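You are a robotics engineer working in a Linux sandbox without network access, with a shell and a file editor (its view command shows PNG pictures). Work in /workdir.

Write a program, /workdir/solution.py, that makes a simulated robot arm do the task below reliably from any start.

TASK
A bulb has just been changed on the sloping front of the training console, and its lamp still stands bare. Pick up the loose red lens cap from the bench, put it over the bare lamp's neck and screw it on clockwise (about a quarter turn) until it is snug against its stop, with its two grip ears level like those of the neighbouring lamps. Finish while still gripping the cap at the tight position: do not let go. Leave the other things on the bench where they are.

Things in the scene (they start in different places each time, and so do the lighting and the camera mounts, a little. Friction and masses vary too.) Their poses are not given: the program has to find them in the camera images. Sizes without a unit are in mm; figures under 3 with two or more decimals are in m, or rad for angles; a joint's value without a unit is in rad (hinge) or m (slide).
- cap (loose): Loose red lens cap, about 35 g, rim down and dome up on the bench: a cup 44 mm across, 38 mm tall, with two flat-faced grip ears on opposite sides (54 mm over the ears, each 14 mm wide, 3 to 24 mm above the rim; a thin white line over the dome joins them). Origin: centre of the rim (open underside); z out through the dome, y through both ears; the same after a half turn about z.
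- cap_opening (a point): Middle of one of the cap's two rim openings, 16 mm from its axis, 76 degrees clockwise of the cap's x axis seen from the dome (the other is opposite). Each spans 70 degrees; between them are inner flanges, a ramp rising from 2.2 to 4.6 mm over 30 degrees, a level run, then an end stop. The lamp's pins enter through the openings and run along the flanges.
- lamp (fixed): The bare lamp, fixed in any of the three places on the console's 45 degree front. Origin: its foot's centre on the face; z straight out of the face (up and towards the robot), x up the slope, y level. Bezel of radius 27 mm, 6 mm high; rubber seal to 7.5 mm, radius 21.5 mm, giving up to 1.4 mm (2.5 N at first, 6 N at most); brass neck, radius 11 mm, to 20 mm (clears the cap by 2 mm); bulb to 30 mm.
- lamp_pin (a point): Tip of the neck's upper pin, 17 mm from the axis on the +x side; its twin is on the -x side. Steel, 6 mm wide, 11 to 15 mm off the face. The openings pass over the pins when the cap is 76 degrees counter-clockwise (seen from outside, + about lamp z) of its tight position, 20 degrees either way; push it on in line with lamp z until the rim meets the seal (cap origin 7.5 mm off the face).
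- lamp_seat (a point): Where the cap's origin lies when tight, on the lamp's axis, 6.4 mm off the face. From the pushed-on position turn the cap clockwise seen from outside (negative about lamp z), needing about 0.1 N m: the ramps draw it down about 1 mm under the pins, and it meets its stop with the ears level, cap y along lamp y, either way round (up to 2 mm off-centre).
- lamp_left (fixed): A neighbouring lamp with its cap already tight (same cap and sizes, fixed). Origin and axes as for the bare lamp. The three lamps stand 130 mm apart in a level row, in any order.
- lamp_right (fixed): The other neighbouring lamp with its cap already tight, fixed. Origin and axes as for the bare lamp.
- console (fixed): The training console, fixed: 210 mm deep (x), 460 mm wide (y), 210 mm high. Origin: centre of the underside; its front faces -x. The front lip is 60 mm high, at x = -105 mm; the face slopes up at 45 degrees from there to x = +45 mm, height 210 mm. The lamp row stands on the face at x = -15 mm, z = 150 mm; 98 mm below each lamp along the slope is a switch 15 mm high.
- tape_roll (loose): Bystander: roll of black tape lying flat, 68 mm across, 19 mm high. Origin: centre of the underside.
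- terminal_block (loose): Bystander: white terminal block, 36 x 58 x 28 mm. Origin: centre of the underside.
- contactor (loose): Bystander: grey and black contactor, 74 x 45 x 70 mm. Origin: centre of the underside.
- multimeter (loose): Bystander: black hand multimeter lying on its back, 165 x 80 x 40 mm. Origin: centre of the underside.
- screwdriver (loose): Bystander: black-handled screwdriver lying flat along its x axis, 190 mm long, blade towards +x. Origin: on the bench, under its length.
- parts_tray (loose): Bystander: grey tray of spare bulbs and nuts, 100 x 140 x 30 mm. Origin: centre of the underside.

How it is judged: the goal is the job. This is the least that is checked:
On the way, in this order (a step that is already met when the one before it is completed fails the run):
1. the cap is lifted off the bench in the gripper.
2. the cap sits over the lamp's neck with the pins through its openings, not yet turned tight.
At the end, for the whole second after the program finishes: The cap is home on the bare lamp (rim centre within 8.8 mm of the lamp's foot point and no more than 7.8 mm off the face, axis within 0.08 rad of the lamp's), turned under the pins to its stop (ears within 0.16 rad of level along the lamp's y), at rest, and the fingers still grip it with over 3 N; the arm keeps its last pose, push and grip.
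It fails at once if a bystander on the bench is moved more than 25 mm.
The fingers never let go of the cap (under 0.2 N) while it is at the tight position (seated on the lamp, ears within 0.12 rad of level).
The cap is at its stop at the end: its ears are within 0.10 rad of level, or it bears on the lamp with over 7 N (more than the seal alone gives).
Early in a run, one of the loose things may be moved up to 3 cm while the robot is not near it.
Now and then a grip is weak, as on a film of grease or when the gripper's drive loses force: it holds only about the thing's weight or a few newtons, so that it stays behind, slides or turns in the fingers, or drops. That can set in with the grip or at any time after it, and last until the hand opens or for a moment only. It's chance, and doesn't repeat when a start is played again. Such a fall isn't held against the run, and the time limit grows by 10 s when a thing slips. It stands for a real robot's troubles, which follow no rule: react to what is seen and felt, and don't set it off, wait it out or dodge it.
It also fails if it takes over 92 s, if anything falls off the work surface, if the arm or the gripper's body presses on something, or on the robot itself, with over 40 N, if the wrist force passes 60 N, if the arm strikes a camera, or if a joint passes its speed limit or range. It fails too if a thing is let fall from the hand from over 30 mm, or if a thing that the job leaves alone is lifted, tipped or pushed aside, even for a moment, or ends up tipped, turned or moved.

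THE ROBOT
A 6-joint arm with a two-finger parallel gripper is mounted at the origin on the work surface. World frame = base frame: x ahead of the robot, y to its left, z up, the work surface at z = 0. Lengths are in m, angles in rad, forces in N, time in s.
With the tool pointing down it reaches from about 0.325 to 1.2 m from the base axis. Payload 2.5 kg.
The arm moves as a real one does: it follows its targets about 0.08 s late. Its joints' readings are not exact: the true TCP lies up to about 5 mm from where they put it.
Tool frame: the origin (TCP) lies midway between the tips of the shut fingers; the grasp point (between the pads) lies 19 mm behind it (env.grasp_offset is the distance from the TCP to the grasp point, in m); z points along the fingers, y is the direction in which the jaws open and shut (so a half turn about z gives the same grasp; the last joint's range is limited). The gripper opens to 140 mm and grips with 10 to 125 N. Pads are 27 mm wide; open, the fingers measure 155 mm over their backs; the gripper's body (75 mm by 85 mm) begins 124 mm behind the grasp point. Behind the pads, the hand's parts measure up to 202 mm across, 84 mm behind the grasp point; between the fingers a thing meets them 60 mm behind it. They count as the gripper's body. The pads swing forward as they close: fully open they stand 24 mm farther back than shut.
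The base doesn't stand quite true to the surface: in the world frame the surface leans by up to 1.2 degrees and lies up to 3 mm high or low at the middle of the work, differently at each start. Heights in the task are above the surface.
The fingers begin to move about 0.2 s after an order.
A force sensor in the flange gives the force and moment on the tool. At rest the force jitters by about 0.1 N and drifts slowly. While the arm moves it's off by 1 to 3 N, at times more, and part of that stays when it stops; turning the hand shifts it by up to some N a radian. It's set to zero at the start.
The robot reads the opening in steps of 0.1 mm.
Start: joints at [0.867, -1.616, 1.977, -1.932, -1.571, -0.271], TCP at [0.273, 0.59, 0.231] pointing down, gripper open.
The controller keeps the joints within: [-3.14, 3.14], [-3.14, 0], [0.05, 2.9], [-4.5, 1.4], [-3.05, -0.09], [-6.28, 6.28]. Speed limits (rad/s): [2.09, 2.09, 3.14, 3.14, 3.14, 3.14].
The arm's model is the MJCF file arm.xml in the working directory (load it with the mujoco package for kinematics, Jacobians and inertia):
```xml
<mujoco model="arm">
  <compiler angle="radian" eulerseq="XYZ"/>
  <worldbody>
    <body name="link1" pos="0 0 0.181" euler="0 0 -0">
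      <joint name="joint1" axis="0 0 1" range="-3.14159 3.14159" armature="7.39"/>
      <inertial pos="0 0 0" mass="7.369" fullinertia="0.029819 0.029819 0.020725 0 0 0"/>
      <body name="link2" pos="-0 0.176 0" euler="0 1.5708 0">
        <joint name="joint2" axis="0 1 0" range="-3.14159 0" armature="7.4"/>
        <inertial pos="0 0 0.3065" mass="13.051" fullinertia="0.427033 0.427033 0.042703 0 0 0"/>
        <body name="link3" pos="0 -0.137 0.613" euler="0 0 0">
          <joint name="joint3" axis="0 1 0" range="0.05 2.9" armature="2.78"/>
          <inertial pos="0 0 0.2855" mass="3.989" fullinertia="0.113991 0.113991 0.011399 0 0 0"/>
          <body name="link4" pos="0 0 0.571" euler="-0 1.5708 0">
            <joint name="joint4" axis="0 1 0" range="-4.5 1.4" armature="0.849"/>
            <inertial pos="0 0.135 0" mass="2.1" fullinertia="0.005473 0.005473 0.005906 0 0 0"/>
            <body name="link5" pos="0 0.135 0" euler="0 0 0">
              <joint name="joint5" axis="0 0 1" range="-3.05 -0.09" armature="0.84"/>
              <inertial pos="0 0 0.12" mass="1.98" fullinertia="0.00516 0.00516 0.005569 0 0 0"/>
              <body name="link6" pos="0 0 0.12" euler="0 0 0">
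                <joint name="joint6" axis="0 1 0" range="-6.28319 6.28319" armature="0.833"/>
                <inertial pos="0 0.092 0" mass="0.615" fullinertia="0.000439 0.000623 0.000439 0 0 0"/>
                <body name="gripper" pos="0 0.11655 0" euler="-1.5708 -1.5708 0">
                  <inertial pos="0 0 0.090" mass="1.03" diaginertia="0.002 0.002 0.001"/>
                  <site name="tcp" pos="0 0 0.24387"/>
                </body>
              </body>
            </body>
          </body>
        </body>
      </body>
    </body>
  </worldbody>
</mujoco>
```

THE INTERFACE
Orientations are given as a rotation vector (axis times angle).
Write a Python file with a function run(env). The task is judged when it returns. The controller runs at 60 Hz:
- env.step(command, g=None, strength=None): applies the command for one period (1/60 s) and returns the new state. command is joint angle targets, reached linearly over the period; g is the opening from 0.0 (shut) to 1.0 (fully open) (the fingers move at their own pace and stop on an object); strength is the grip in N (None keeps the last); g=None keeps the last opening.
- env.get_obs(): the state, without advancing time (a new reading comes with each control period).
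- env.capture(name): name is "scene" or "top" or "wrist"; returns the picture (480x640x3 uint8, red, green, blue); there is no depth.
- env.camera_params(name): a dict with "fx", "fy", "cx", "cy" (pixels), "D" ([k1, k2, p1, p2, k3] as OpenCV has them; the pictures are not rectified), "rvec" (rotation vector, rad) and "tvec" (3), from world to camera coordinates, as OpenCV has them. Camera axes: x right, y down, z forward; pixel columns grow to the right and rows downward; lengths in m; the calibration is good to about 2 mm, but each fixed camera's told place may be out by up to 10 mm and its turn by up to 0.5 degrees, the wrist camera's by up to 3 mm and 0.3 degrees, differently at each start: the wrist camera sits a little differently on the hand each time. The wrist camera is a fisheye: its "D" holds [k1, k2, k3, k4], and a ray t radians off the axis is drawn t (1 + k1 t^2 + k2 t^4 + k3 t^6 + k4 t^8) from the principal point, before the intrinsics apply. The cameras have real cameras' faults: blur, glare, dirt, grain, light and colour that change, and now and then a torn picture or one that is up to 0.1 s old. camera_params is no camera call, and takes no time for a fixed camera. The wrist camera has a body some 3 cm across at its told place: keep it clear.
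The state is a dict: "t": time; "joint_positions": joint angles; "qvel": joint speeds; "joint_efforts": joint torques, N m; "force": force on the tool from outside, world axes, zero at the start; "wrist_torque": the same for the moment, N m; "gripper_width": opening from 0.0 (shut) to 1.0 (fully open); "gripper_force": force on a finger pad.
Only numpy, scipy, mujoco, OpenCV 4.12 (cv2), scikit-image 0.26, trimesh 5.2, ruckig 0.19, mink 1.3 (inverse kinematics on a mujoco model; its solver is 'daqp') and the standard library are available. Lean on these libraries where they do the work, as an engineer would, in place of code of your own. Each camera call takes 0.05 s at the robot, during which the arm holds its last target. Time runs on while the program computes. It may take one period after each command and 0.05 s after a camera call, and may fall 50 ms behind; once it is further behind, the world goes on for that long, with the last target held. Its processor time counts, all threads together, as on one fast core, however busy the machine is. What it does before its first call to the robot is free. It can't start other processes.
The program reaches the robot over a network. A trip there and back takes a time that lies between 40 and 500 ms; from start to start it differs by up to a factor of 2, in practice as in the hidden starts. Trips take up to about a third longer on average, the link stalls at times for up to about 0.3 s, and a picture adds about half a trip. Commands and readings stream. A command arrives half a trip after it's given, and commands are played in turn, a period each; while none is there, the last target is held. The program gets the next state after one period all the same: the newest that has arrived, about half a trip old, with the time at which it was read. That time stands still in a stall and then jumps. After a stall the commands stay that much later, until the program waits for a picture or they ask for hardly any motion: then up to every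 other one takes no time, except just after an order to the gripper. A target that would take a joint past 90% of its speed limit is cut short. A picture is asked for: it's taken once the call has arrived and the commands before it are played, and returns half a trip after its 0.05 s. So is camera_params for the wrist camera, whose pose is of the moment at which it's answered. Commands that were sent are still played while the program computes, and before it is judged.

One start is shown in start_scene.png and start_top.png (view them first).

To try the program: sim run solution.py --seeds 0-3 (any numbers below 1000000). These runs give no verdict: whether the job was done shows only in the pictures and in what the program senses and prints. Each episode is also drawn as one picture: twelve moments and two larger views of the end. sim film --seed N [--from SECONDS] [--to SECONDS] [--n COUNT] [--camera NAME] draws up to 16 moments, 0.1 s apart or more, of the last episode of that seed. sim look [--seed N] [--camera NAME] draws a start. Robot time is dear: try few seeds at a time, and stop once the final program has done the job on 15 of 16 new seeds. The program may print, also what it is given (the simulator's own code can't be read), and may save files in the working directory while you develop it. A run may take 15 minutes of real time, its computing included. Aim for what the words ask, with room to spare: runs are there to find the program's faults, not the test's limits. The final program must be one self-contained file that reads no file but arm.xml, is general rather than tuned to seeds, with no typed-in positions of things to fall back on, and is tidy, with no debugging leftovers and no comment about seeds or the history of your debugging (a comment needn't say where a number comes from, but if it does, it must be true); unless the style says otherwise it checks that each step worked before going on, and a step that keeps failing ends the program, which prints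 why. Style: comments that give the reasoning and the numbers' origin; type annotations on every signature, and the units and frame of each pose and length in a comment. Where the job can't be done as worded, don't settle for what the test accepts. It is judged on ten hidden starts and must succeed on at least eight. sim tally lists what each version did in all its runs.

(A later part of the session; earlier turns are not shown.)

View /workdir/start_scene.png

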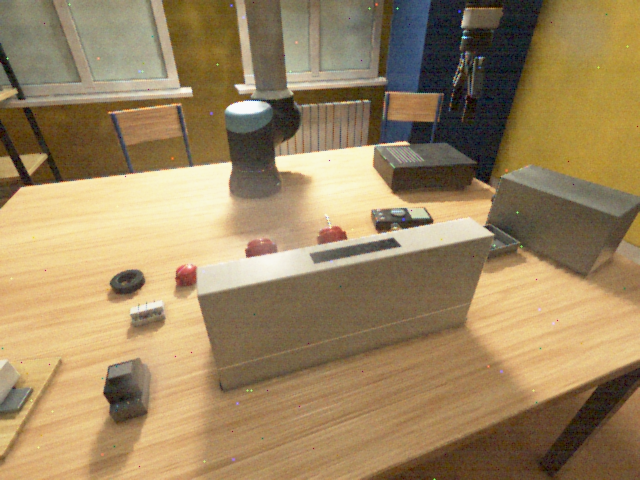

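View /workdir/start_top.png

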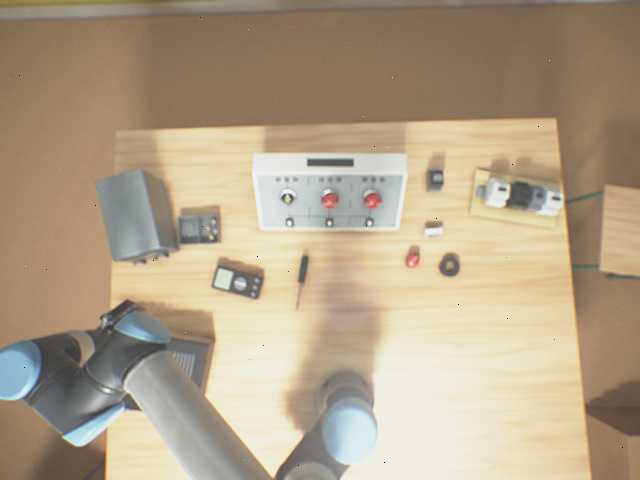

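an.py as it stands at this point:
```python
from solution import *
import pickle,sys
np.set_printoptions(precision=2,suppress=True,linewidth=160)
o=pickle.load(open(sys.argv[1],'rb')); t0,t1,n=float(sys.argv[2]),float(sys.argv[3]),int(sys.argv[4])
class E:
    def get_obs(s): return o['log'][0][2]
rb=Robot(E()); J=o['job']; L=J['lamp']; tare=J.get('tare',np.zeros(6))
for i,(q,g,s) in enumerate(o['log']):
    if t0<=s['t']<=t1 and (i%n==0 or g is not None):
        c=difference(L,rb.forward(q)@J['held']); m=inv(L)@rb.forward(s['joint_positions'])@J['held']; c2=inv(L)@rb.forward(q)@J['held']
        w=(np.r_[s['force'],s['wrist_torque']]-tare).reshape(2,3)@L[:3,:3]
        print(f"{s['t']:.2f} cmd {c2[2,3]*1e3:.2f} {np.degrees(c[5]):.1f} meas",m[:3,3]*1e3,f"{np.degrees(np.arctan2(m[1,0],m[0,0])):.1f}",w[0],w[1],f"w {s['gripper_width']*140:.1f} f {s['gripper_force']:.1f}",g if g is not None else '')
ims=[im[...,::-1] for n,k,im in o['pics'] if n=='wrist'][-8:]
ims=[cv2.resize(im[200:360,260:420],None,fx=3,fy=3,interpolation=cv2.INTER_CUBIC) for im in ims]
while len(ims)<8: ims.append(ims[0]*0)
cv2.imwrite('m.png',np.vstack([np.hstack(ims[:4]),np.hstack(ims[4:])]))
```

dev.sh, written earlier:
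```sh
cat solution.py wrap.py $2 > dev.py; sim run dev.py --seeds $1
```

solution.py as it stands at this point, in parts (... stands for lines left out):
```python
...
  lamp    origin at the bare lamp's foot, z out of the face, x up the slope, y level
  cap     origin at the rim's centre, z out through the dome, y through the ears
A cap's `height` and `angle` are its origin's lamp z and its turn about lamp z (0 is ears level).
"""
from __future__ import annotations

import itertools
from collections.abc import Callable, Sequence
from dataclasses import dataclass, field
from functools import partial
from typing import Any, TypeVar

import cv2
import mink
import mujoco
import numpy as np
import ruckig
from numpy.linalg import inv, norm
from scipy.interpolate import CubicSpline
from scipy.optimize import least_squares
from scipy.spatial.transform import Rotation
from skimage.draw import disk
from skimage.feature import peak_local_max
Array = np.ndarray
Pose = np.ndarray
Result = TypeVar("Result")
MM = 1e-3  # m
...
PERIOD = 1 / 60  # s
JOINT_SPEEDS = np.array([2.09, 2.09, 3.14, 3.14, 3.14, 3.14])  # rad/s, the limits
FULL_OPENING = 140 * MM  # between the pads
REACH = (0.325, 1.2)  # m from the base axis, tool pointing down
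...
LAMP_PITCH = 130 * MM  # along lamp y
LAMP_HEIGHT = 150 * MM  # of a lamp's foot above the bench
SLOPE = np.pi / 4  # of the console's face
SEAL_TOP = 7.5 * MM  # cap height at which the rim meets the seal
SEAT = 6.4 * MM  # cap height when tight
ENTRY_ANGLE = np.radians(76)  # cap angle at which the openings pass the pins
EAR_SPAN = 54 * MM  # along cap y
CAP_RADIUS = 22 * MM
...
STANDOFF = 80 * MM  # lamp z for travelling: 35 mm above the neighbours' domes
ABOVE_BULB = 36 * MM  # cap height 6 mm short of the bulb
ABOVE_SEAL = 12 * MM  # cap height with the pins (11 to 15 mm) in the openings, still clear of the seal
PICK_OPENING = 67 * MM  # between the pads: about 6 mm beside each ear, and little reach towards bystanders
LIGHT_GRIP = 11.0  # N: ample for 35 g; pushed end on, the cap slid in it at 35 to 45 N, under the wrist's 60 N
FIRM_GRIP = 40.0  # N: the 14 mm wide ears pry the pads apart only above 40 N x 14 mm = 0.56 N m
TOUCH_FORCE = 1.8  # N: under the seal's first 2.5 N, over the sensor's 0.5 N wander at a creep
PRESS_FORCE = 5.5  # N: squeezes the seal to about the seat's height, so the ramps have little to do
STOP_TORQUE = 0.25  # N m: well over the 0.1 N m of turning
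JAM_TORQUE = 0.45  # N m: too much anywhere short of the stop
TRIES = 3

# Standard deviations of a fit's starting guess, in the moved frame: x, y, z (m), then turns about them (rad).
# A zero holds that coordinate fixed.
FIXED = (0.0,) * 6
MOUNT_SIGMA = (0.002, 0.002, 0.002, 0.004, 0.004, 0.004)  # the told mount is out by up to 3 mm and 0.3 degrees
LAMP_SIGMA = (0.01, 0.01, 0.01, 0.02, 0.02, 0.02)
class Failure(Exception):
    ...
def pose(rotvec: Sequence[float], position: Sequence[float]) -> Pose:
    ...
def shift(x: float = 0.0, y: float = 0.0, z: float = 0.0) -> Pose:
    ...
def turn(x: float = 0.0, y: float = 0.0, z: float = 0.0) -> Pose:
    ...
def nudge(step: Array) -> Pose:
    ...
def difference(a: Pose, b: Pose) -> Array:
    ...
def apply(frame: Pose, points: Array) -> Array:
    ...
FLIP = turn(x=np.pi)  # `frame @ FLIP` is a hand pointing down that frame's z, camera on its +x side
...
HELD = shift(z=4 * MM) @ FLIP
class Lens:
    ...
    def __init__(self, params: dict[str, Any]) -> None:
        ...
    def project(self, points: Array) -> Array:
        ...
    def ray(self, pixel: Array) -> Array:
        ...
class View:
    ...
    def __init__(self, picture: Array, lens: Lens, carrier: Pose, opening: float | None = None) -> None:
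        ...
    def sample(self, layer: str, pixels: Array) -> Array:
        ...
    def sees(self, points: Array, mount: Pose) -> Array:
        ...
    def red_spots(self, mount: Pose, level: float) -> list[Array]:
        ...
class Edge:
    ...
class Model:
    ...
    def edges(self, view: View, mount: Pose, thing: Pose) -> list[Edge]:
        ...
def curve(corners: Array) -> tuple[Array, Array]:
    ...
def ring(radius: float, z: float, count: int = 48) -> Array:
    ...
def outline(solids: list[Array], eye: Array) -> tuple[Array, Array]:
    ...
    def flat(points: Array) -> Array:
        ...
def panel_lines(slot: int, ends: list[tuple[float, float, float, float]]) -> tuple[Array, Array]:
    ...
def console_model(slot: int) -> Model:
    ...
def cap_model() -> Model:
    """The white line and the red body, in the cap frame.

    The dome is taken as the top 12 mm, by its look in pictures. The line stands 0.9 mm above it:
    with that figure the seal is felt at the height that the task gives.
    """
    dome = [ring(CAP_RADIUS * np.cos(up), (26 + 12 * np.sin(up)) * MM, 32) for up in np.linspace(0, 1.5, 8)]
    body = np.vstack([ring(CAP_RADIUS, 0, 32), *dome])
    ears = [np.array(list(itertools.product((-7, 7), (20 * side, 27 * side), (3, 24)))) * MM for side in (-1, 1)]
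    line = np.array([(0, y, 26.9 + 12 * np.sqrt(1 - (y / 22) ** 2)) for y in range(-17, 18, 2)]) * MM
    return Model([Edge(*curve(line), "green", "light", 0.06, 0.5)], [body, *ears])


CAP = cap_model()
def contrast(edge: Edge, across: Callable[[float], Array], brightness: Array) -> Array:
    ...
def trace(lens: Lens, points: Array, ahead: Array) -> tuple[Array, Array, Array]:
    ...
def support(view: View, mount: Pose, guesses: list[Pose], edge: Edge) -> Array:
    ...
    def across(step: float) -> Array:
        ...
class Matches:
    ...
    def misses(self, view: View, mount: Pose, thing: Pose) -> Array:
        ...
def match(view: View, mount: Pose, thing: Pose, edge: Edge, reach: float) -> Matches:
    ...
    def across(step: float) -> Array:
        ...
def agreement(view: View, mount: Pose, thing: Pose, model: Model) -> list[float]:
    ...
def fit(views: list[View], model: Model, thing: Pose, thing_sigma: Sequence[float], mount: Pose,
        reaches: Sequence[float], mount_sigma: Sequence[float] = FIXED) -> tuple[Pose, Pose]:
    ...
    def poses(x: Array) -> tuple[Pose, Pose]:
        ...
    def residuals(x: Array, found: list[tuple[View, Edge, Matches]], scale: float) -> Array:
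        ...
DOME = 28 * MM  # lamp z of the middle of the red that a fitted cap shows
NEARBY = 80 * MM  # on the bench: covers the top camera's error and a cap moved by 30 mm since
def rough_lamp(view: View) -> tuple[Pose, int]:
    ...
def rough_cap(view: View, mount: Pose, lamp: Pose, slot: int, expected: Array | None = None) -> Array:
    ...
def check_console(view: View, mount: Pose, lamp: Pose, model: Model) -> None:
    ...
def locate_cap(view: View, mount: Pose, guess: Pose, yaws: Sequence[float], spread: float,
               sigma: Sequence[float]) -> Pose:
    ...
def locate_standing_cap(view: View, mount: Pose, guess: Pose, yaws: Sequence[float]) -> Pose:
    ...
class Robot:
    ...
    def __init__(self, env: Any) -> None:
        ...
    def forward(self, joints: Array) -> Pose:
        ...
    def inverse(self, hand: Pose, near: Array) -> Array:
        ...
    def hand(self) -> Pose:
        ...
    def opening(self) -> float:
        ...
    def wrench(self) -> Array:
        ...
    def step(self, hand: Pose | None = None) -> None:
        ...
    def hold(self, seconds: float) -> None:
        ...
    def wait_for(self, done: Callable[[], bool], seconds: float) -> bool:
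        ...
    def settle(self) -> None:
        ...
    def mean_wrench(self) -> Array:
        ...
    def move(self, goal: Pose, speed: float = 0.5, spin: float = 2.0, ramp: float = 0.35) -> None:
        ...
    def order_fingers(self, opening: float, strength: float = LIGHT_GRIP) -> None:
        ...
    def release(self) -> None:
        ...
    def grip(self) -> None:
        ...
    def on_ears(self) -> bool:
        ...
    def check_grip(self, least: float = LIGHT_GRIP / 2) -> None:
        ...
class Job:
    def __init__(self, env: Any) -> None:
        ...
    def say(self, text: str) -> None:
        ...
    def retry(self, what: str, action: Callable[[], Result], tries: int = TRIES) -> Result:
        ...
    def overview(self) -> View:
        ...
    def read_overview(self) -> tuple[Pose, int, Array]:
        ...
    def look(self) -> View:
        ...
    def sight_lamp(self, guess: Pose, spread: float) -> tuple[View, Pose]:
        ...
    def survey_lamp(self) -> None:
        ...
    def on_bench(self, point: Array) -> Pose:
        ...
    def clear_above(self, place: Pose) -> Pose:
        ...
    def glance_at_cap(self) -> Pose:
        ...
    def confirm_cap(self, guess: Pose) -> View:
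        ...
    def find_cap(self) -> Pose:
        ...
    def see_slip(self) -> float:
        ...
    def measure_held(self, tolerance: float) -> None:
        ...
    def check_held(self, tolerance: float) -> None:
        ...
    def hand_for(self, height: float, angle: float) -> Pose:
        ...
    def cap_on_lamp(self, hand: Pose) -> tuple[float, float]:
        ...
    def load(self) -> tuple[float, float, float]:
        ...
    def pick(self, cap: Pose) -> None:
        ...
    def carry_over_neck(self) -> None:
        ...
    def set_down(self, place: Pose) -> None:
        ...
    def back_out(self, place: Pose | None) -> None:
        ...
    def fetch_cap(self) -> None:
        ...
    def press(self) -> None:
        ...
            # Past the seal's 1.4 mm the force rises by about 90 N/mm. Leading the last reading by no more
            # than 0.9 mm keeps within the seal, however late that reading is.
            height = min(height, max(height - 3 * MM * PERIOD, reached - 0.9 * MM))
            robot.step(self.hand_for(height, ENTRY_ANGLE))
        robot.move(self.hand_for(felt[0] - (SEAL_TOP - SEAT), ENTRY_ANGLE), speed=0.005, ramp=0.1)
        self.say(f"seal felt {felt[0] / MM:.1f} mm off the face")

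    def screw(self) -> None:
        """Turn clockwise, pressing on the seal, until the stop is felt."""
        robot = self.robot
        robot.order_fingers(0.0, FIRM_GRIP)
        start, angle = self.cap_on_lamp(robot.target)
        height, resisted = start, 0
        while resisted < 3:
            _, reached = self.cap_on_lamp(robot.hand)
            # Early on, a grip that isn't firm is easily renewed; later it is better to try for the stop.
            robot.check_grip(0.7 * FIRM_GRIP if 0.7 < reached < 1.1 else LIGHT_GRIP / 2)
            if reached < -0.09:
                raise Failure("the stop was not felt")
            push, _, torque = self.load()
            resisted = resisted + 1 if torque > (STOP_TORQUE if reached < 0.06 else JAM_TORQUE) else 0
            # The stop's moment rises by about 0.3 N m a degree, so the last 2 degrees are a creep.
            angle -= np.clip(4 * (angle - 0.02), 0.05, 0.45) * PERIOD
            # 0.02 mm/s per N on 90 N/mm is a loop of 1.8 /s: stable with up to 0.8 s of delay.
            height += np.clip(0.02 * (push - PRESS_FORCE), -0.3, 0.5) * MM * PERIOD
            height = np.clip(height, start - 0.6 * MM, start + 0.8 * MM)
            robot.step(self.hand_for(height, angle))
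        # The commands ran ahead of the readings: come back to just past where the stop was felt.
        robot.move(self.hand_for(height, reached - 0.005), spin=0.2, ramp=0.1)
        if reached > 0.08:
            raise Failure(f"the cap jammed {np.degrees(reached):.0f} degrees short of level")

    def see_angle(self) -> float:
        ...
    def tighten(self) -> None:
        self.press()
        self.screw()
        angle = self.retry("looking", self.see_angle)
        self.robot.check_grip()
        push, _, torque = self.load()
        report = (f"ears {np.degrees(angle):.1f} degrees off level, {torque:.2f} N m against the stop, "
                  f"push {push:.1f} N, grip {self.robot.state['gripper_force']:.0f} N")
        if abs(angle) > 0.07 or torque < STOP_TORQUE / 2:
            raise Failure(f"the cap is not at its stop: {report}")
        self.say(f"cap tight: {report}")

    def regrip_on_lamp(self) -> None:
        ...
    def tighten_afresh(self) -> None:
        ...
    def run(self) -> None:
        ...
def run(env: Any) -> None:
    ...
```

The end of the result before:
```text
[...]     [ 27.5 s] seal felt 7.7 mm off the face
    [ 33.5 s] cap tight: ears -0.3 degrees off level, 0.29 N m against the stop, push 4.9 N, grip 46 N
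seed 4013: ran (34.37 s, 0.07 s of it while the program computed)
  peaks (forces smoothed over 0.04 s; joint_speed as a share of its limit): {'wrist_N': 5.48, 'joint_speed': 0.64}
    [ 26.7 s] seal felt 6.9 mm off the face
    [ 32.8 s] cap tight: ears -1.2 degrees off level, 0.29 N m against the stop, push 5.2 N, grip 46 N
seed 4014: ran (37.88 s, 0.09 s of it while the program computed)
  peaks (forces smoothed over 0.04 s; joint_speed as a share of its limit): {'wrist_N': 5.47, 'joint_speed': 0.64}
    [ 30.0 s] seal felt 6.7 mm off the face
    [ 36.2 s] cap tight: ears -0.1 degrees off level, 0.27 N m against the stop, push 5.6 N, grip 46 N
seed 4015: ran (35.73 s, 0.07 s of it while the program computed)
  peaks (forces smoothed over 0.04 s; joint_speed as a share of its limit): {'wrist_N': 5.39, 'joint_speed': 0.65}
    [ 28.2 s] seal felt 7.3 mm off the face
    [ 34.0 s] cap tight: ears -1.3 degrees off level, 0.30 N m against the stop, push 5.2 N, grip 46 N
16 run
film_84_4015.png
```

```bash
cd /workdir; sh dev.sh 4005 | grep -e "s\]" -e pkl; f=$(ls -t d/r*.pkl | head -1); python an.py $f 27.3 33 8;  python an.py $f 43 48.5 8
```

```text
    [  8.7 s] bare lamp at [0.652 0.056 0.148] m
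    [ 15.1 s] cap at [ 0.448 -0.357 -0.003] m
    [ 18.9 s] cap lifted
    [ 24.3 s] cap over the neck
    [ 27.5 s] seal felt 6.7 mm off the face
    [ 32.4 s] taking a fresh grip, because the cap is not at its stop: ears 1.4 degrees off level, 0.12 N m against the stop, push 5.3 N, grip 46 N
    [ 43.2 s] seal felt 7.4 mm off the face
    [ 47.9 s] cap tight: ears 3.3 degrees off level, 0.16 N m against the stop, push 5.9 N, grip 46 N
    d/r2231179.pkl
27.32 cmd 5.78 76.0 meas [0.12 0.67 6.54] 76.0 [-0.94 -0.28  2.89] [0.   0.17 0.03] w 53.3 f 12.5 
27.45 cmd 5.65 76.0 meas [0.13 0.67 6.33] 76.0 [-1.08  0.02  3.34] [0.01 0.2  0.03] w 53.3 f 12.6 
27.52 cmd 5.65 76.0 meas [0.13 0.68 6.18] 76.0 [-0.84 -0.35  4.15] [-0.    0.21  0.01] w 53.3 f 12.6 0.0
27.59 cmd 5.64 74.3 meas [0.12 0.68 5.99] 76.0 [-1.35 -0.17  4.57] [0.01 0.24 0.02] w 53.3 f 12.6 
27.73 cmd 5.64 70.8 meas [0.13 0.68 5.81] 76.0 [-1.15 -0.18  4.87] [0.02 0.28 0.02] w 53.3 f 12.7 
27.86 cmd 5.64 67.4 meas [0.15 0.67 5.7 ] 76.0 [-1.35  0.24  5.83] [0.05 0.32 0.02] w 51.7 f 45.9 
27.98 cmd 5.64 64.0 meas [0.2  0.67 5.7 ] 74.5 [-0.89 -0.19  6.17] [0.06 0.18 0.09] w 51.7 f 46.0 
28.12 cmd 5.64 60.5 meas [0.32 0.63 5.71] 71.0 [-0.73  0.17  6.49] [0.07 0.07 0.1 ] w 51.7 f 45.9 
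28.26 cmd 5.64 57.1 meas [0.39 0.61 5.72] 67.5 [-0.61 -0.98  6.  ] [0.03 0.04 0.12] w 51.7 f 45.9 
28.39 cmd 5.64 53.7 meas [0.45 0.6  5.72] 64.1 [-0.61  0.04  5.75] [ 0.02 -0.02  0.12] w 51.7 f 45.9 
28.52 cmd 5.64 50.2 meas [0.5  0.57 5.73] 60.7 [-0.97 -0.25  5.76] [ 0.01 -0.01  0.13] w 51.7 f 45.9 
28.66 cmd 5.64 46.8 meas [0.53 0.54 5.73] 57.2 [-1.29  0.2   5.47] [0.02 0.   0.16] w 51.7 f 45.9 
28.78 cmd 5.64 43.3 meas [0.56 0.52 5.73] 54.0 [-2.01 -0.76  5.71] [-0.01 -0.01  0.17] w 51.7 f 45.9 
28.93 cmd 5.64 39.9 meas [0.59 0.49 5.73] 50.4 [-1.17 -0.8   5.92] [-0.   -0.03  0.17] w 51.7 f 45.9 
29.06 cmd 5.64 36.5 meas [0.64 0.46 5.73] 46.9 [-1.74 -0.2   6.06] [ 0.   -0.02  0.16] w 51.7 f 45.9 
29.19 cmd 5.64 33.0 meas [0.66 0.43 5.73] 43.5 [-2.32 -0.34  5.41] [ 0.01 -0.02  0.2 ] w 51.7 f 45.9 
29.32 cmd 5.64 29.6 meas [0.69 0.4  5.73] 40.0 [-2.52 -0.87  6.32] [-0.01 -0.02  0.19] w 51.7 f 45.9 
29.46 cmd 5.65 26.2 meas [0.71 0.37 5.73] 36.6 [-2.41 -0.37  6.33] [ 0.01 -0.02  0.18] w 51.7 f 45.9 
29.58 cmd 5.65 22.7 meas [0.73 0.34 5.73] 33.4 [-3.39  0.49  5.53] [ 0.   -0.04  0.24] w 51.7 f 45.9 
29.73 cmd 5.65 19.3 meas [0.75 0.32 5.73] 29.7 [-3.83 -0.53  5.33] [ 0.02 -0.03  0.22] w 51.7 f 45.9 
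29.86 cmd 5.64 15.8 meas [0.78 0.28 5.73] 26.3 [-3.46 -0.2   6.09] [ 0.01 -0.03  0.21] w 51.7 f 45.9 
29.98 cmd 5.65 12.4 meas [0.8  0.24 5.73] 23.1 [-3.47  0.02  6.29] [ 0.03 -0.04  0.22] w 51.7 f 45.9 
30.12 cmd 5.65 9.0 meas [0.81 0.2  5.73] 19.4 [-2.94 -0.2   5.64] [-0.   -0.05  0.26] w 51.7 f 45.9 
30.25 cmd 5.65 5.8 meas [0.81 0.17 5.73] 16.2 [-3.22 -0.22  5.74] [ 0.   -0.02  0.24] w 51.7 f 45.9 
30.39 cmd 5.65 3.8 meas [0.83 0.12 5.73] 12.5 [-3.83  0.34  5.79] [ 0.   -0.03  0.26] w 51.7 f 45.9 
30.52 cmd 5.65 2.7 meas [0.84 0.08 5.73] 9.1 [-3.97  0.78  5.97] [ 0.   -0.04  0.27] w 51.7 f 45.9 
30.65 cmd 5.65 2.0 meas [0.84 0.04 5.73] 6.1 [-4.25  0.04  5.97] [ 0.03 -0.05  0.25] w 51.7 f 45.9 
30.78 cmd 5.65 1.6 meas [0.85 0.02 5.73] 4.0 [-3.93  0.61  5.83] [ 0.01 -0.05  0.24] w 51.7 f 45.9 
30.92 cmd 5.65 1.2 meas [0.84 0.   5.73] 2.8 [-4.29  0.11  6.03] [-0.   -0.05  0.25] w 51.7 f 45.9 
31.06 cmd 5.65 0.9 meas [ 0.84 -0.    5.73] 2.1 [-4.01  0.22  5.98] [ 0.   -0.05  0.25] w 51.7 f 45.9 
31.18 cmd 5.65 0.5 meas [ 0.85 -0.01  5.73] 1.7 [-4.03  0.29  5.78] [-0.   -0.04  0.24] w 51.7 f 45.9 
31.32 cmd 5.65 0.9 meas [ 0.84 -0.01  5.73] 1.3 [-4.29  0.32  6.03] [ 0.02 -0.06  0.24] w 51.7 f 45.9 
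31.45 cmd 5.65 1.4 meas [ 0.85 -0.02  5.73] 0.9 [-4.18  0.16  5.9 ] [ 0.01 -0.09  0.24] w 51.7 f 45.9 
31.59 cmd 5.65 1.5 meas [ 0.85 -0.01  5.73] 0.6 [-4.27  0.06  5.84] [ 0.01 -0.07  0.23] w 51.7 f 45.9 
31.72 cmd 5.65 1.5 meas [ 0.83 -0.01  5.73] 0.9 [-4.05  0.69  5.74] [ 0.   -0.06  0.13] w 51.7 f 45.9 
32.42 cmd 5.65 1.5 meas [0.83 0.   5.73] 1.5 [-3.81  0.73  5.63] [ 0.03 -0.05  0.12] w 51.7 f 45.9 
32.55 cmd 5.65 2.6 meas [ 0.84 -0.    5.73] 1.5 [-3.79  0.69  5.88] [ 0.04 -0.06  0.14] w 51.7 f 45.9 
32.68 cmd 5.65 5.6 meas [ 0.84 -0.    5.73] 1.5 [-4.04  0.86  5.64] [ 0.04 -0.06  0.13] w 51.7 f 45.9 
32.82 cmd 5.65 9.1 meas [ 0.84 -0.01  5.73] 1.5 [-4.07  0.61  5.84] [ 0.03 -0.07  0.14] w 51.7 f 45.9 
32.94 cmd 5.65 12.5 meas [0.83 0.01 5.73] 2.5 [-3.91  0.58  5.65] [ 0.04 -0.07  0.13] w 51.7 f 45.9 
43.12 cmd 6.41 76.0 meas [-0.04  0.01  7.15] 76.0 [-0.5   0.01  2.92] [0.01 0.14 0.02] w 53.2 f 14.7 
43.25 cmd 6.33 76.0 meas [-0.03  0.01  6.81] 76.0 [-0.9   0.27  4.06] [0.03 0.21 0.03] w 53.2 f 14.8 
43.27 cmd 6.33 76.0 meas [-0.05  0.01  6.77] 76.0 [-0.9   0.44  4.4 ] [0.02 0.2  0.02] w 53.2 f 14.8 0.0
43.38 cmd 6.32 73.0 meas [-0.03  0.01  6.55] 76.0 [-0.92  0.49  4.73] [0.05 0.23 0.01] w 53.2 f 14.9 
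43.52 cmd 6.32 69.6 meas [-0.04  0.01  6.45] 76.0 [-1.09  0.17  4.97] [ 0.03  0.25 -0.01] w 53.2 f 14.9 
43.65 cmd 6.32 66.1 meas [-0.03  0.01  6.37] 75.9 [-1.15  0.15  5.78] [0.04 0.34 0.08] w 51.6 f 45.9 
43.78 cmd 6.32 62.7 meas [ 0.07 -0.    6.39] 73.1 [-0.74  0.21  5.65] [0.01 0.08 0.07] w 51.6 f 45.9 
43.92 cmd 6.32 59.2 meas [ 0.13 -0.02  6.4 ] 69.7 [-0.81 -0.4   6.12] [0.03 0.02 0.13] w 51.6 f 45.9 
44.04 cmd 6.32 55.8 meas [ 0.15 -0.03  6.4 ] 66.5 [-1.27 -0.6   5.22] [ 0.02 -0.    0.11] w 51.6 f 45.9 
44.18 cmd 6.32 52.4 meas [ 0.16 -0.03  6.41] 62.8 [-1.16 -0.64  5.56] [ 0.   -0.03  0.13] w 51.6 f 45.9 
44.31 cmd 6.32 48.9 meas [ 0.16 -0.04  6.41] 59.6 [-1.57  0.01  6.64] [ 0.02 -0.03  0.16] w 51.6 f 45.9 
44.44 cmd 6.33 45.5 meas [ 0.17 -0.03  6.41] 56.2 [-1.99 -0.72  6.28] [-0.01 -0.03  0.18] w 51.6 f 45.9 
44.58 cmd 6.33 42.1 meas [ 0.16 -0.03  6.41] 52.7 [-1.8   0.14  5.12] [-0.01 -0.03  0.15] w 51.6 f 45.9 
44.71 cmd 6.33 38.6 meas [ 0.16 -0.03  6.41] 49.3 [-2.3 -0.5  5.6] [ 0.   -0.03  0.22] w 51.6 f 45.9 
44.84 cmd 6.33 35.2 meas [ 0.16 -0.03  6.41] 45.8 [-1.74 -0.38  5.44] [-0.   -0.06  0.18] w 51.6 f 45.9 
44.98 cmd 6.33 31.7 meas [ 0.15 -0.03  6.41] 42.2 [-1.86 -0.43  5.48] [-0.01 -0.02  0.2 ] w 51.6 f 45.9 
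45.11 cmd 6.33 28.3 meas [ 0.16 -0.03  6.41] 39.0 [-1.97 -0.47  5.33] [-0.02 -0.04  0.2 ] w 51.6 f 45.9 
45.24 cmd 6.33 24.9 meas [ 0.16 -0.03  6.41] 35.5 [-3.57 -0.1   5.29] [-0.01 -0.04  0.22] w 51.6 f 45.9 
45.38 cmd 6.33 21.4 meas [ 0.15 -0.03  6.41] 31.9 [-3.31  0.09  5.08] [-0.01 -0.04  0.23] w 51.6 f 45.9 
45.51 cmd 6.33 18.0 meas [ 0.14 -0.03  6.41] 28.7 [-2.97 -0.06  5.2 ] [-0.01 -0.03  0.24] w 51.6 f 45.9 
45.64 cmd 6.33 14.6 meas [ 0.15 -0.03  6.41] 25.2 [-3.59  0.2   5.54] [-0.02 -0.02  0.26] w 51.6 f 45.9 
45.78 cmd 6.33 11.1 meas [ 0.15 -0.02  6.41] 21.6 [-2.94  0.86  5.88] [ 0.   -0.05  0.25] w 51.6 f 45.9 
45.91 cmd 6.33 7.7 meas [ 0.15 -0.03  6.41] 18.3 [-3.99  0.6   6.58] [-0.   -0.06  0.26] w 51.6 f 45.9 
46.05 cmd 6.33 4.9 meas [ 0.15 -0.03  6.41] 14.7 [-3.06  0.14  6.09] [ 0.01 -0.06  0.25] w 51.6 f 45.9 
46.17 cmd 6.33 3.3 meas [ 0.15 -0.02  6.41] 11.5 [-3.76  0.54  6.34] [-0.01 -0.05  0.26] w 51.6 f 45.9 
46.31 cmd 6.33 2.4 meas [ 0.15 -0.03  6.41] 8.0 [-3.89  0.21  6.23] [-0.   -0.05  0.27] w 51.6 f 45.9 
46.44 cmd 6.33 1.9 meas [ 0.14 -0.03  6.41] 5.2 [-4.27  0.4   5.57] [-0.01 -0.04  0.26] w 51.6 f 45.9 
46.58 cmd 6.33 1.5 meas [ 0.15 -0.03  6.41] 3.5 [-3.64  0.2   5.81] [ 0.01 -0.05  0.28] w 51.6 f 45.9 
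46.71 cmd 6.33 1.2 meas [ 0.16 -0.03  6.42] 2.5 [-4.16  0.97  5.26] [-0.03 -0.03  0.26] w 51.6 f 45.9 
46.85 cmd 6.33 1.7 meas [ 0.16 -0.03  6.41] 1.9 [-4.52  0.68  5.74] [-0.03 -0.03  0.29] w 51.6 f 45.9 
46.98 cmd 6.33 2.4 meas [ 0.15 -0.02  6.41] 1.5 [-4.52  0.74  5.26] [-0.02 -0.03  0.29] w 51.6 f 45.9 
47.12 cmd 6.33 2.5 meas [ 0.15 -0.04  6.41] 1.2 [-4.67  1.25  5.07] [-0.03 -0.01  0.3 ] w 51.6 f 45.9 
47.25 cmd 6.33 2.5 meas [ 0.15 -0.03  6.41] 1.7 [-4.62  0.95  5.33] [-0.03 -0.05  0.15] w 51.6 f 45.9
```

```bash
cd /workdir; python - <<'E'
s=open('solution.py').read()
def rep(a,b):
    global s
    assert s.count(a)==1,a; s=s.replace(a,b)
rep('''STOP_TORQUE = 0.25  # N m: well over the 0.1 N m of turning
JAM_TORQUE = 0.45  # N m: too much anywhere short of the stop
''','''STOP_TORQUE = 0.2  # N m above the running moment, which scatters by about 0.05 N m
JAM_TORQUE = 0.35  # N m above it: too much anywhere short of the stop
NEAR_LEVEL = 0.07  # rad: the stop lies within this cap angle
''')
rep('''    def screw(self) -> None:
        """Turn clockwise, pressing on the seal, until the stop is felt."""
''','''    def screw(self) -> float:
        """Turn clockwise, pressing on the seal, until the stop is felt. Returns the running moment (N m).

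        Over this turn the sensor's zero can shift by nearly as much as the stop adds. So the stop
        is told by a rise above the running moment: that of the last half second of free turning.
        """
''')
rep("        height, resisted = start, 0\n","        height, resisted = start, 0\n        running = deque([0.0], maxlen=round(0.5 / PERIOD))\n")
rep('''            resisted = resisted + 1 if torque > (STOP_TORQUE if reached < 0.06 else JAM_TORQUE) else 0
''','''            if reached > NEAR_LEVEL:
                running.append(torque)
            limit = JAM_TORQUE if reached > NEAR_LEVEL else STOP_TORQUE
            resisted = resisted + 1 if torque - np.median(running) > limit else 0
''')
rep('''        if reached > 0.08:
            raise Failure(f"the cap jammed {np.degrees(reached):.0f} degrees short of level")
''','''        if reached > NEAR_LEVEL:
            raise Failure(f"the cap jammed {np.degrees(reached):.0f} degrees short of level")
        return float(np.median(running))
''')
rep("        self.screw()\n","        running = self.screw()\n")
rep("        push, _, torque = self.load()\n        report","        push, _, torque = self.load()\n        torque -= running\n        report")
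rep("abs(angle) > 0.07 or","abs(angle) > NEAR_LEVEL or")
rep("from collections.abc","from collections import deque\nfrom collections.abc")
open('solution.py','w').write(s)
E
awk 'length>120' solution.py; F='grep -v -e bare.lamp -e cap.at.\[ -e printed -e cap.lifted -e over.the.neck -e drawn'; sim run solution.py --seeds 4005 | $F;  sim run solution.py --seeds 5000-5015 | $F; ls -t pics | head -1
```

```text
seed 4005: ran (48.74 s, 0.09 s of it while the program computed)
  peaks (forces smoothed over 0.04 s; joint_speed as a share of its limit): {'wrist_N': 5.45, 'joint_speed': 0.64}
    [ 18.3 s] looking again, because the cap's white line has moved 3.1 mm in the fingers
    [ 22.7 s] fetching the cap again, because the cap's white line has moved 3.1 mm in the fingers
    [ 41.4 s] seal felt 6.8 mm off the face
    [ 47.1 s] cap tight: ears -1.0 degrees off level, 0.17 N m against the stop, push 5.3 N, grip 46 N
1 run
seed 5000: ran (34.67 s, 0.08 s of it while the program computed)
  peaks (forces smoothed over 0.04 s; joint_speed as a share of its limit): {'wrist_N': 5.33, 'joint_speed': 0.64}
    [ 27.4 s] seal felt 6.6 mm off the face
    [ 33.1 s] cap tight: ears -0.4 degrees off level, 0.20 N m against the stop, push 5.2 N, grip 46 N
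seed 5001: ran (33.52 s, 0.07 s of it while the program computed)
  peaks (forces smoothed over 0.04 s; joint_speed as a share of its limit): {'wrist_N': 5.43, 'joint_speed': 0.65}
    [ 26.3 s] seal felt 7.2 mm off the face
    [ 31.9 s] cap tight: ears -0.3 degrees off level, 0.22 N m against the stop, push 5.4 N, grip 46 N
seed 5002: ran (37.14 s, 0.08 s of it while the program computed)
  peaks (forces smoothed over 0.04 s; joint_speed as a share of its limit): {'wrist_N': 5.52, 'joint_speed': 0.64}
    [ 29.5 s] seal felt 6.6 mm off the face
    [ 35.5 s] cap tight: ears -0.6 degrees off level, 0.20 N m against the stop, push 5.5 N, grip 46 N
seed 5003: ran (32.79 s, 0.07 s of it while the program computed)
  peaks (forces smoothed over 0.04 s; joint_speed as a share of its limit): {'wrist_N': 5.4, 'joint_speed': 0.63}
    [ 25.7 s] seal felt 6.4 mm off the face
    [ 31.2 s] cap tight: ears -1.1 degrees off level, 0.24 N m against the stop, push 5.2 N, grip 46 N
seed 5004: ran (49.28 s, 0.08 s of it while the program computed)
  peaks (forces smoothed over 0.04 s; joint_speed as a share of its limit): {'wrist_N': 5.27, 'joint_speed': 0.64}
    [ 18.2 s] looking again, because the cap's white line has moved 3.0 mm in the fingers
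    [ 22.7 s] fetching the cap again, because the cap's white line has moved 3.0 mm in the fingers
    [ 41.8 s] seal felt 7.0 mm off the face
    [ 47.6 s] cap tight: ears -0.7 degrees off level, 0.27 N m against the stop, push 5.5 N, grip 46 N
seed 5005: ran (33.53 s, 0.09 s of it while the program computed)
  peaks (forces smoothed over 0.04 s; joint_speed as a share of its limit): {'wrist_N': 5.41, 'joint_speed': 0.64}
    [ 26.4 s] seal felt 7.0 mm off the face
    [ 32.0 s] cap tight: ears -1.2 degrees off level, 0.28 N m against the stop, push 5.5 N, grip 46 N
seed 5006: ran (36.7 s, 0.09 s of it while the program computed)
  peaks (forces smoothed over 0.04 s; joint_speed as a share of its limit): {'wrist_N': 5.44, 'joint_speed': 0.64}
    [ 29.0 s] seal felt 7.9 mm off the face
    [ 35.0 s] cap tight: ears -1.3 degrees off level, 0.23 N m against the stop, push 5.3 N, grip 46 N
seed 5007: ran (36.93 s, 0.07 s of it while the program computed)
  peaks (forces smoothed over 0.04 s; joint_speed as a share of its limit): {'wrist_N': 6.1, 'joint_speed': 0.65}
    [ 29.2 s] seal felt 7.0 mm off the face
    [ 35.2 s] cap tight: ears -0.7 degrees off level, 0.24 N m against the stop, push 6.7 N, grip 46 N
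seed 5008: ran (36.03 s, 0.07 s of it while the program computed)
  peaks (forces smoothed over 0.04 s; joint_speed as a share of its limit): {'wrist_N': 5.45, 'joint_speed': 0.64}
    [ 28.5 s] seal felt 6.8 mm off the face
    [ 34.4 s] cap tight: ears -1.2 degrees off level, 0.26 N m against the stop, push 5.4 N, grip 46 N
seed 5009: ran (33.68 s, 0.08 s of it while the program computed)
  peaks (forces smoothed over 0.04 s; joint_speed as a share of its limit): {'wrist_N': 19.07, 'joint_speed': 0.65}
    [ 26.5 s] seal felt 6.9 mm off the face
    [ 32.1 s] cap tight: ears -1.1 degrees off level, 0.21 N m against the stop, push 5.4 N, grip 39 N
seed 5010: ran (34.22 s, 0.08 s of it while the program computed)
  peaks (forces smoothed over 0.04 s; joint_speed as a share of its limit): {'wrist_N': 5.42, 'joint_speed': 0.63}
    [ 26.6 s] seal felt 7.1 mm off the face
    [ 32.6 s] cap tight: ears -1.2 degrees off level, 0.24 N m against the stop, push 5.2 N, grip 46 N
seed 5011: ran (33.82 s, 0.08 s of it while the program computed)
  peaks (forces smoothed over 0.04 s; joint_speed as a share of its limit): {'wrist_N': 6.24, 'joint_speed': 0.65}
    [ 26.6 s] seal felt 7.2 mm off the face
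    [ 32.2 s] cap tight: ears -0.6 degrees off level, 0.25 N m against the stop, push 6.4 N, grip 46 N
seed 5012: ran (34.85 s, 0.07 s of it while the program computed)
  peaks (forces smoothed over 0.04 s; joint_speed as a share of its limit): {'wrist_N': 6.06, 'joint_speed': 0.63}
    [ 27.5 s] seal felt 7.0 mm off the face
    [ 33.2 s] cap tight: ears -0.5 degrees off level, 0.19 N m against the stop, push 5.1 N, grip 46 N
seed 5013: ran (38.37 s, 0.07 s of it while the program computed)
  peaks (forces smoothed over 0.04 s; joint_speed as a share of its limit): {'wrist_N': 5.32, 'joint_speed': 0.63}
    [ 24.3 s] taking a fresh grip, because the grip is weak or lost: the fingers read 53.9 mm and 3.5 N
    [ 31.1 s] seal felt 9.2 mm off the face
    [ 36.8 s] cap tight: ears -1.0 degrees off level, 0.20 N m against the stop, push 6.1 N, grip 46 N
seed 5014: ran (37.28 s, 0.07 s of it while the program computed)
  peaks (forces smoothed over 0.04 s; joint_speed as a share of its limit): {'wrist_N': 5.77, 'joint_speed': 0.63}
    [ 29.5 s] seal felt 6.8 mm off the face
    [ 35.6 s] cap tight: ears -0.7 degrees off level, 0.20 N m against the stop, push 5.5 N, grip 46 N
seed 5015: ran (34.05 s, 0.07 s of it while the program computed)
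  peaks (forces smoothed over 0.04 s; joint_speed as a share of its limit): {'wrist_N': 7.17, 'joint_speed': 0.65}
    [ 26.9 s] seal felt 7.0 mm off the face
    [ 32.5 s] cap tight: ears -0.6 degrees off level, 0.22 N m against the stop, push 5.4 N, grip 45 N
16 run
film_102_5015.png
```

```bash
cd /workdir; python - <<'E'
import cv2,numpy as np
T=[]
for s in range(5000,5016):
    im=cv2.imread(f'pics/film_102_{s}.png')
    T.append(np.hstack([im[830:990,200:420],cv2.resize(im[800:1000,700:1100],(320,160),interpolation=cv2.INTER_AREA)]))
cv2.imwrite('m.png',np.vstack([np.hstack(T[i:i+4]) for i in range(0,16,4)]))
E
sim film --seed 5009 --from 14 --to 33.6 --n 16 --camera wrist; sim tally | tail -30; grep -n -i -e seed -e debug solution.py; python -m pyflakes solution.py 2>&1 | head -3
```

View /workdir/m.png

View /workdir/pics/film_102_5009.png

```text
picture: /workdir/pics/part_6_5009.png
versions 1-7: 21 runs
version 8, dev.py: 1 runs, on seeds 16; peak wrist force 9 N, highest fall 0 mm, largest shift of a thing to be left alone 0 mm
version 9, dev.py: 1 runs, on seeds 22; peak wrist force 5 N, highest fall 0 mm, largest shift of a thing to be left alone 0 mm
version 10, solution.py: 8 runs, on seeds 1000-1007; peak wrist force 44 N, highest fall 1 mm, largest shift of a thing to be left alone 0 mm
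version 11, dev.py: 1 runs, on seeds 1001; peak wrist force 36 N, highest fall 0 mm, largest shift of a thing to be left alone 0 mm
version 12, solution.py: 16 runs, on seeds 2000-2015; peak wrist force 6 N, highest fall 0 mm, largest shift of a thing to be left alone 0 mm
version 13, dev.py: 1 runs, on seeds 2008; peak wrist force 4 N, highest fall 0 mm, largest shift of a thing to be left alone 0 mm
version 14, solution.py: 17 runs, on seeds 2008,3000-3015; peak wrist force 45 N, highest fall 0 mm, largest shift of a thing to be left alone 0 mm
version 15, dev.py: 1 runs, on seeds 3002; peak wrist force 2 N, highest fall 0 mm, largest shift of a thing to be left alone 0 mm
version 16, dev.py: 1 runs, on seeds 3002; peak wrist force 10 N, highest fall 0 mm, largest shift of a thing to be left alone 0 mm
version 17, solution.py: 16 runs, on seeds 4000-4015; peak wrist force 6 N, highest fall 0 mm, largest shift of a thing to be left alone 0 mm
version 18, dev.py: 1 runs, on seeds 4005; peak wrist force 6 N, highest fall 0 mm, largest shift of a thing to be left alone 0 mm
version 19, solution.py as it stands: 17 runs, on seeds 4005,5000-5015; peak wrist force 19 N, highest fall 1 mm, largest shift of a thing to be left alone 0 mm
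```

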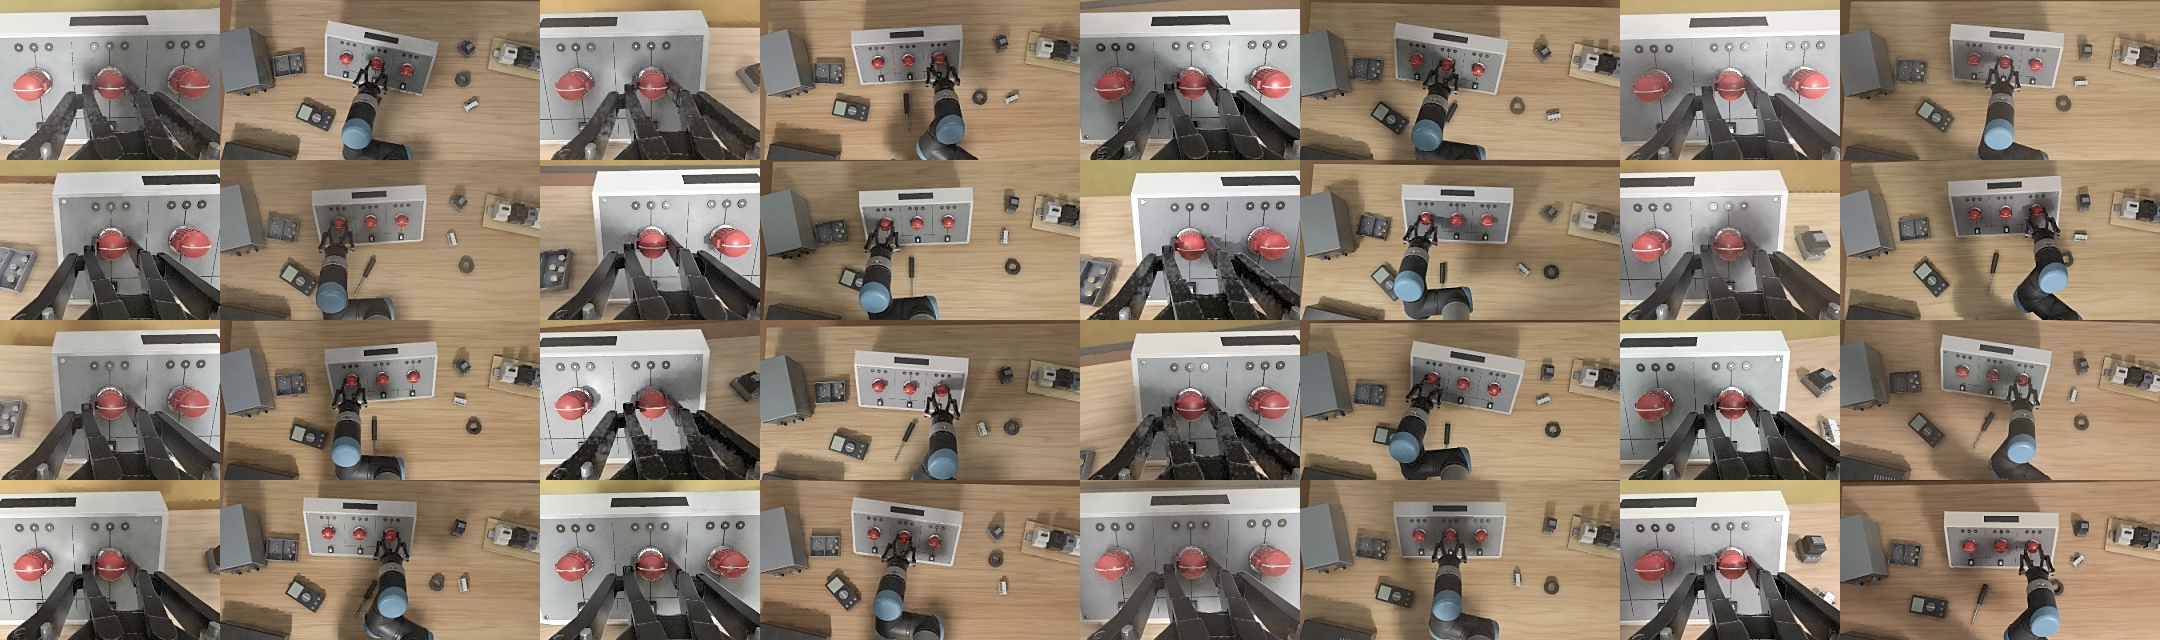

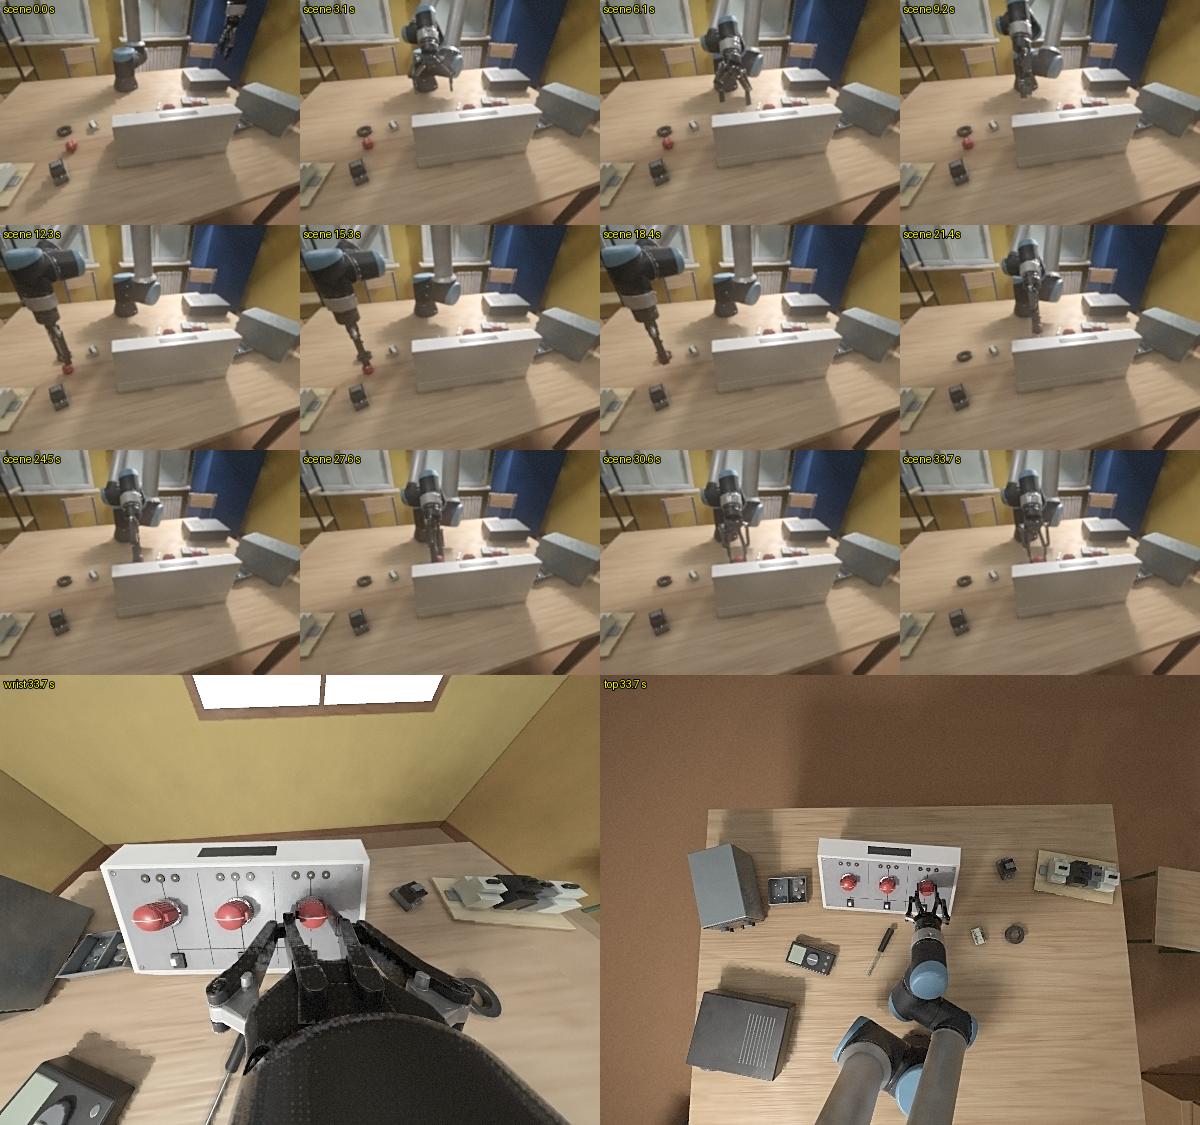

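```bash
cd /workdir; cp solution.py /tmp/tested.py; sed -i 's/with that figure the seal is felt at the height that the task gives\./with that figure the seal is usually felt within 1 mm of the height that the task gives./' solution.py; diff /tmp/tested.py solution.py; python -c "import solution" && mkdir -p scratch && mv t[0-9].py inj_*.py probe*.py base.py vis.py rect.py mont.py an.py wrap.py dev.py dev.sh m.png m2.png d scratch/; rm -rf __pycache__; ls
```

```text
310c310
<     with that figure the seal is felt at the height that the task gives.
---
>     with that figure the seal is usually felt within 1 mm of the height that the task gives.
arm.xml
pics
scratch
solution.py
start_scene.png
start_top.png
```

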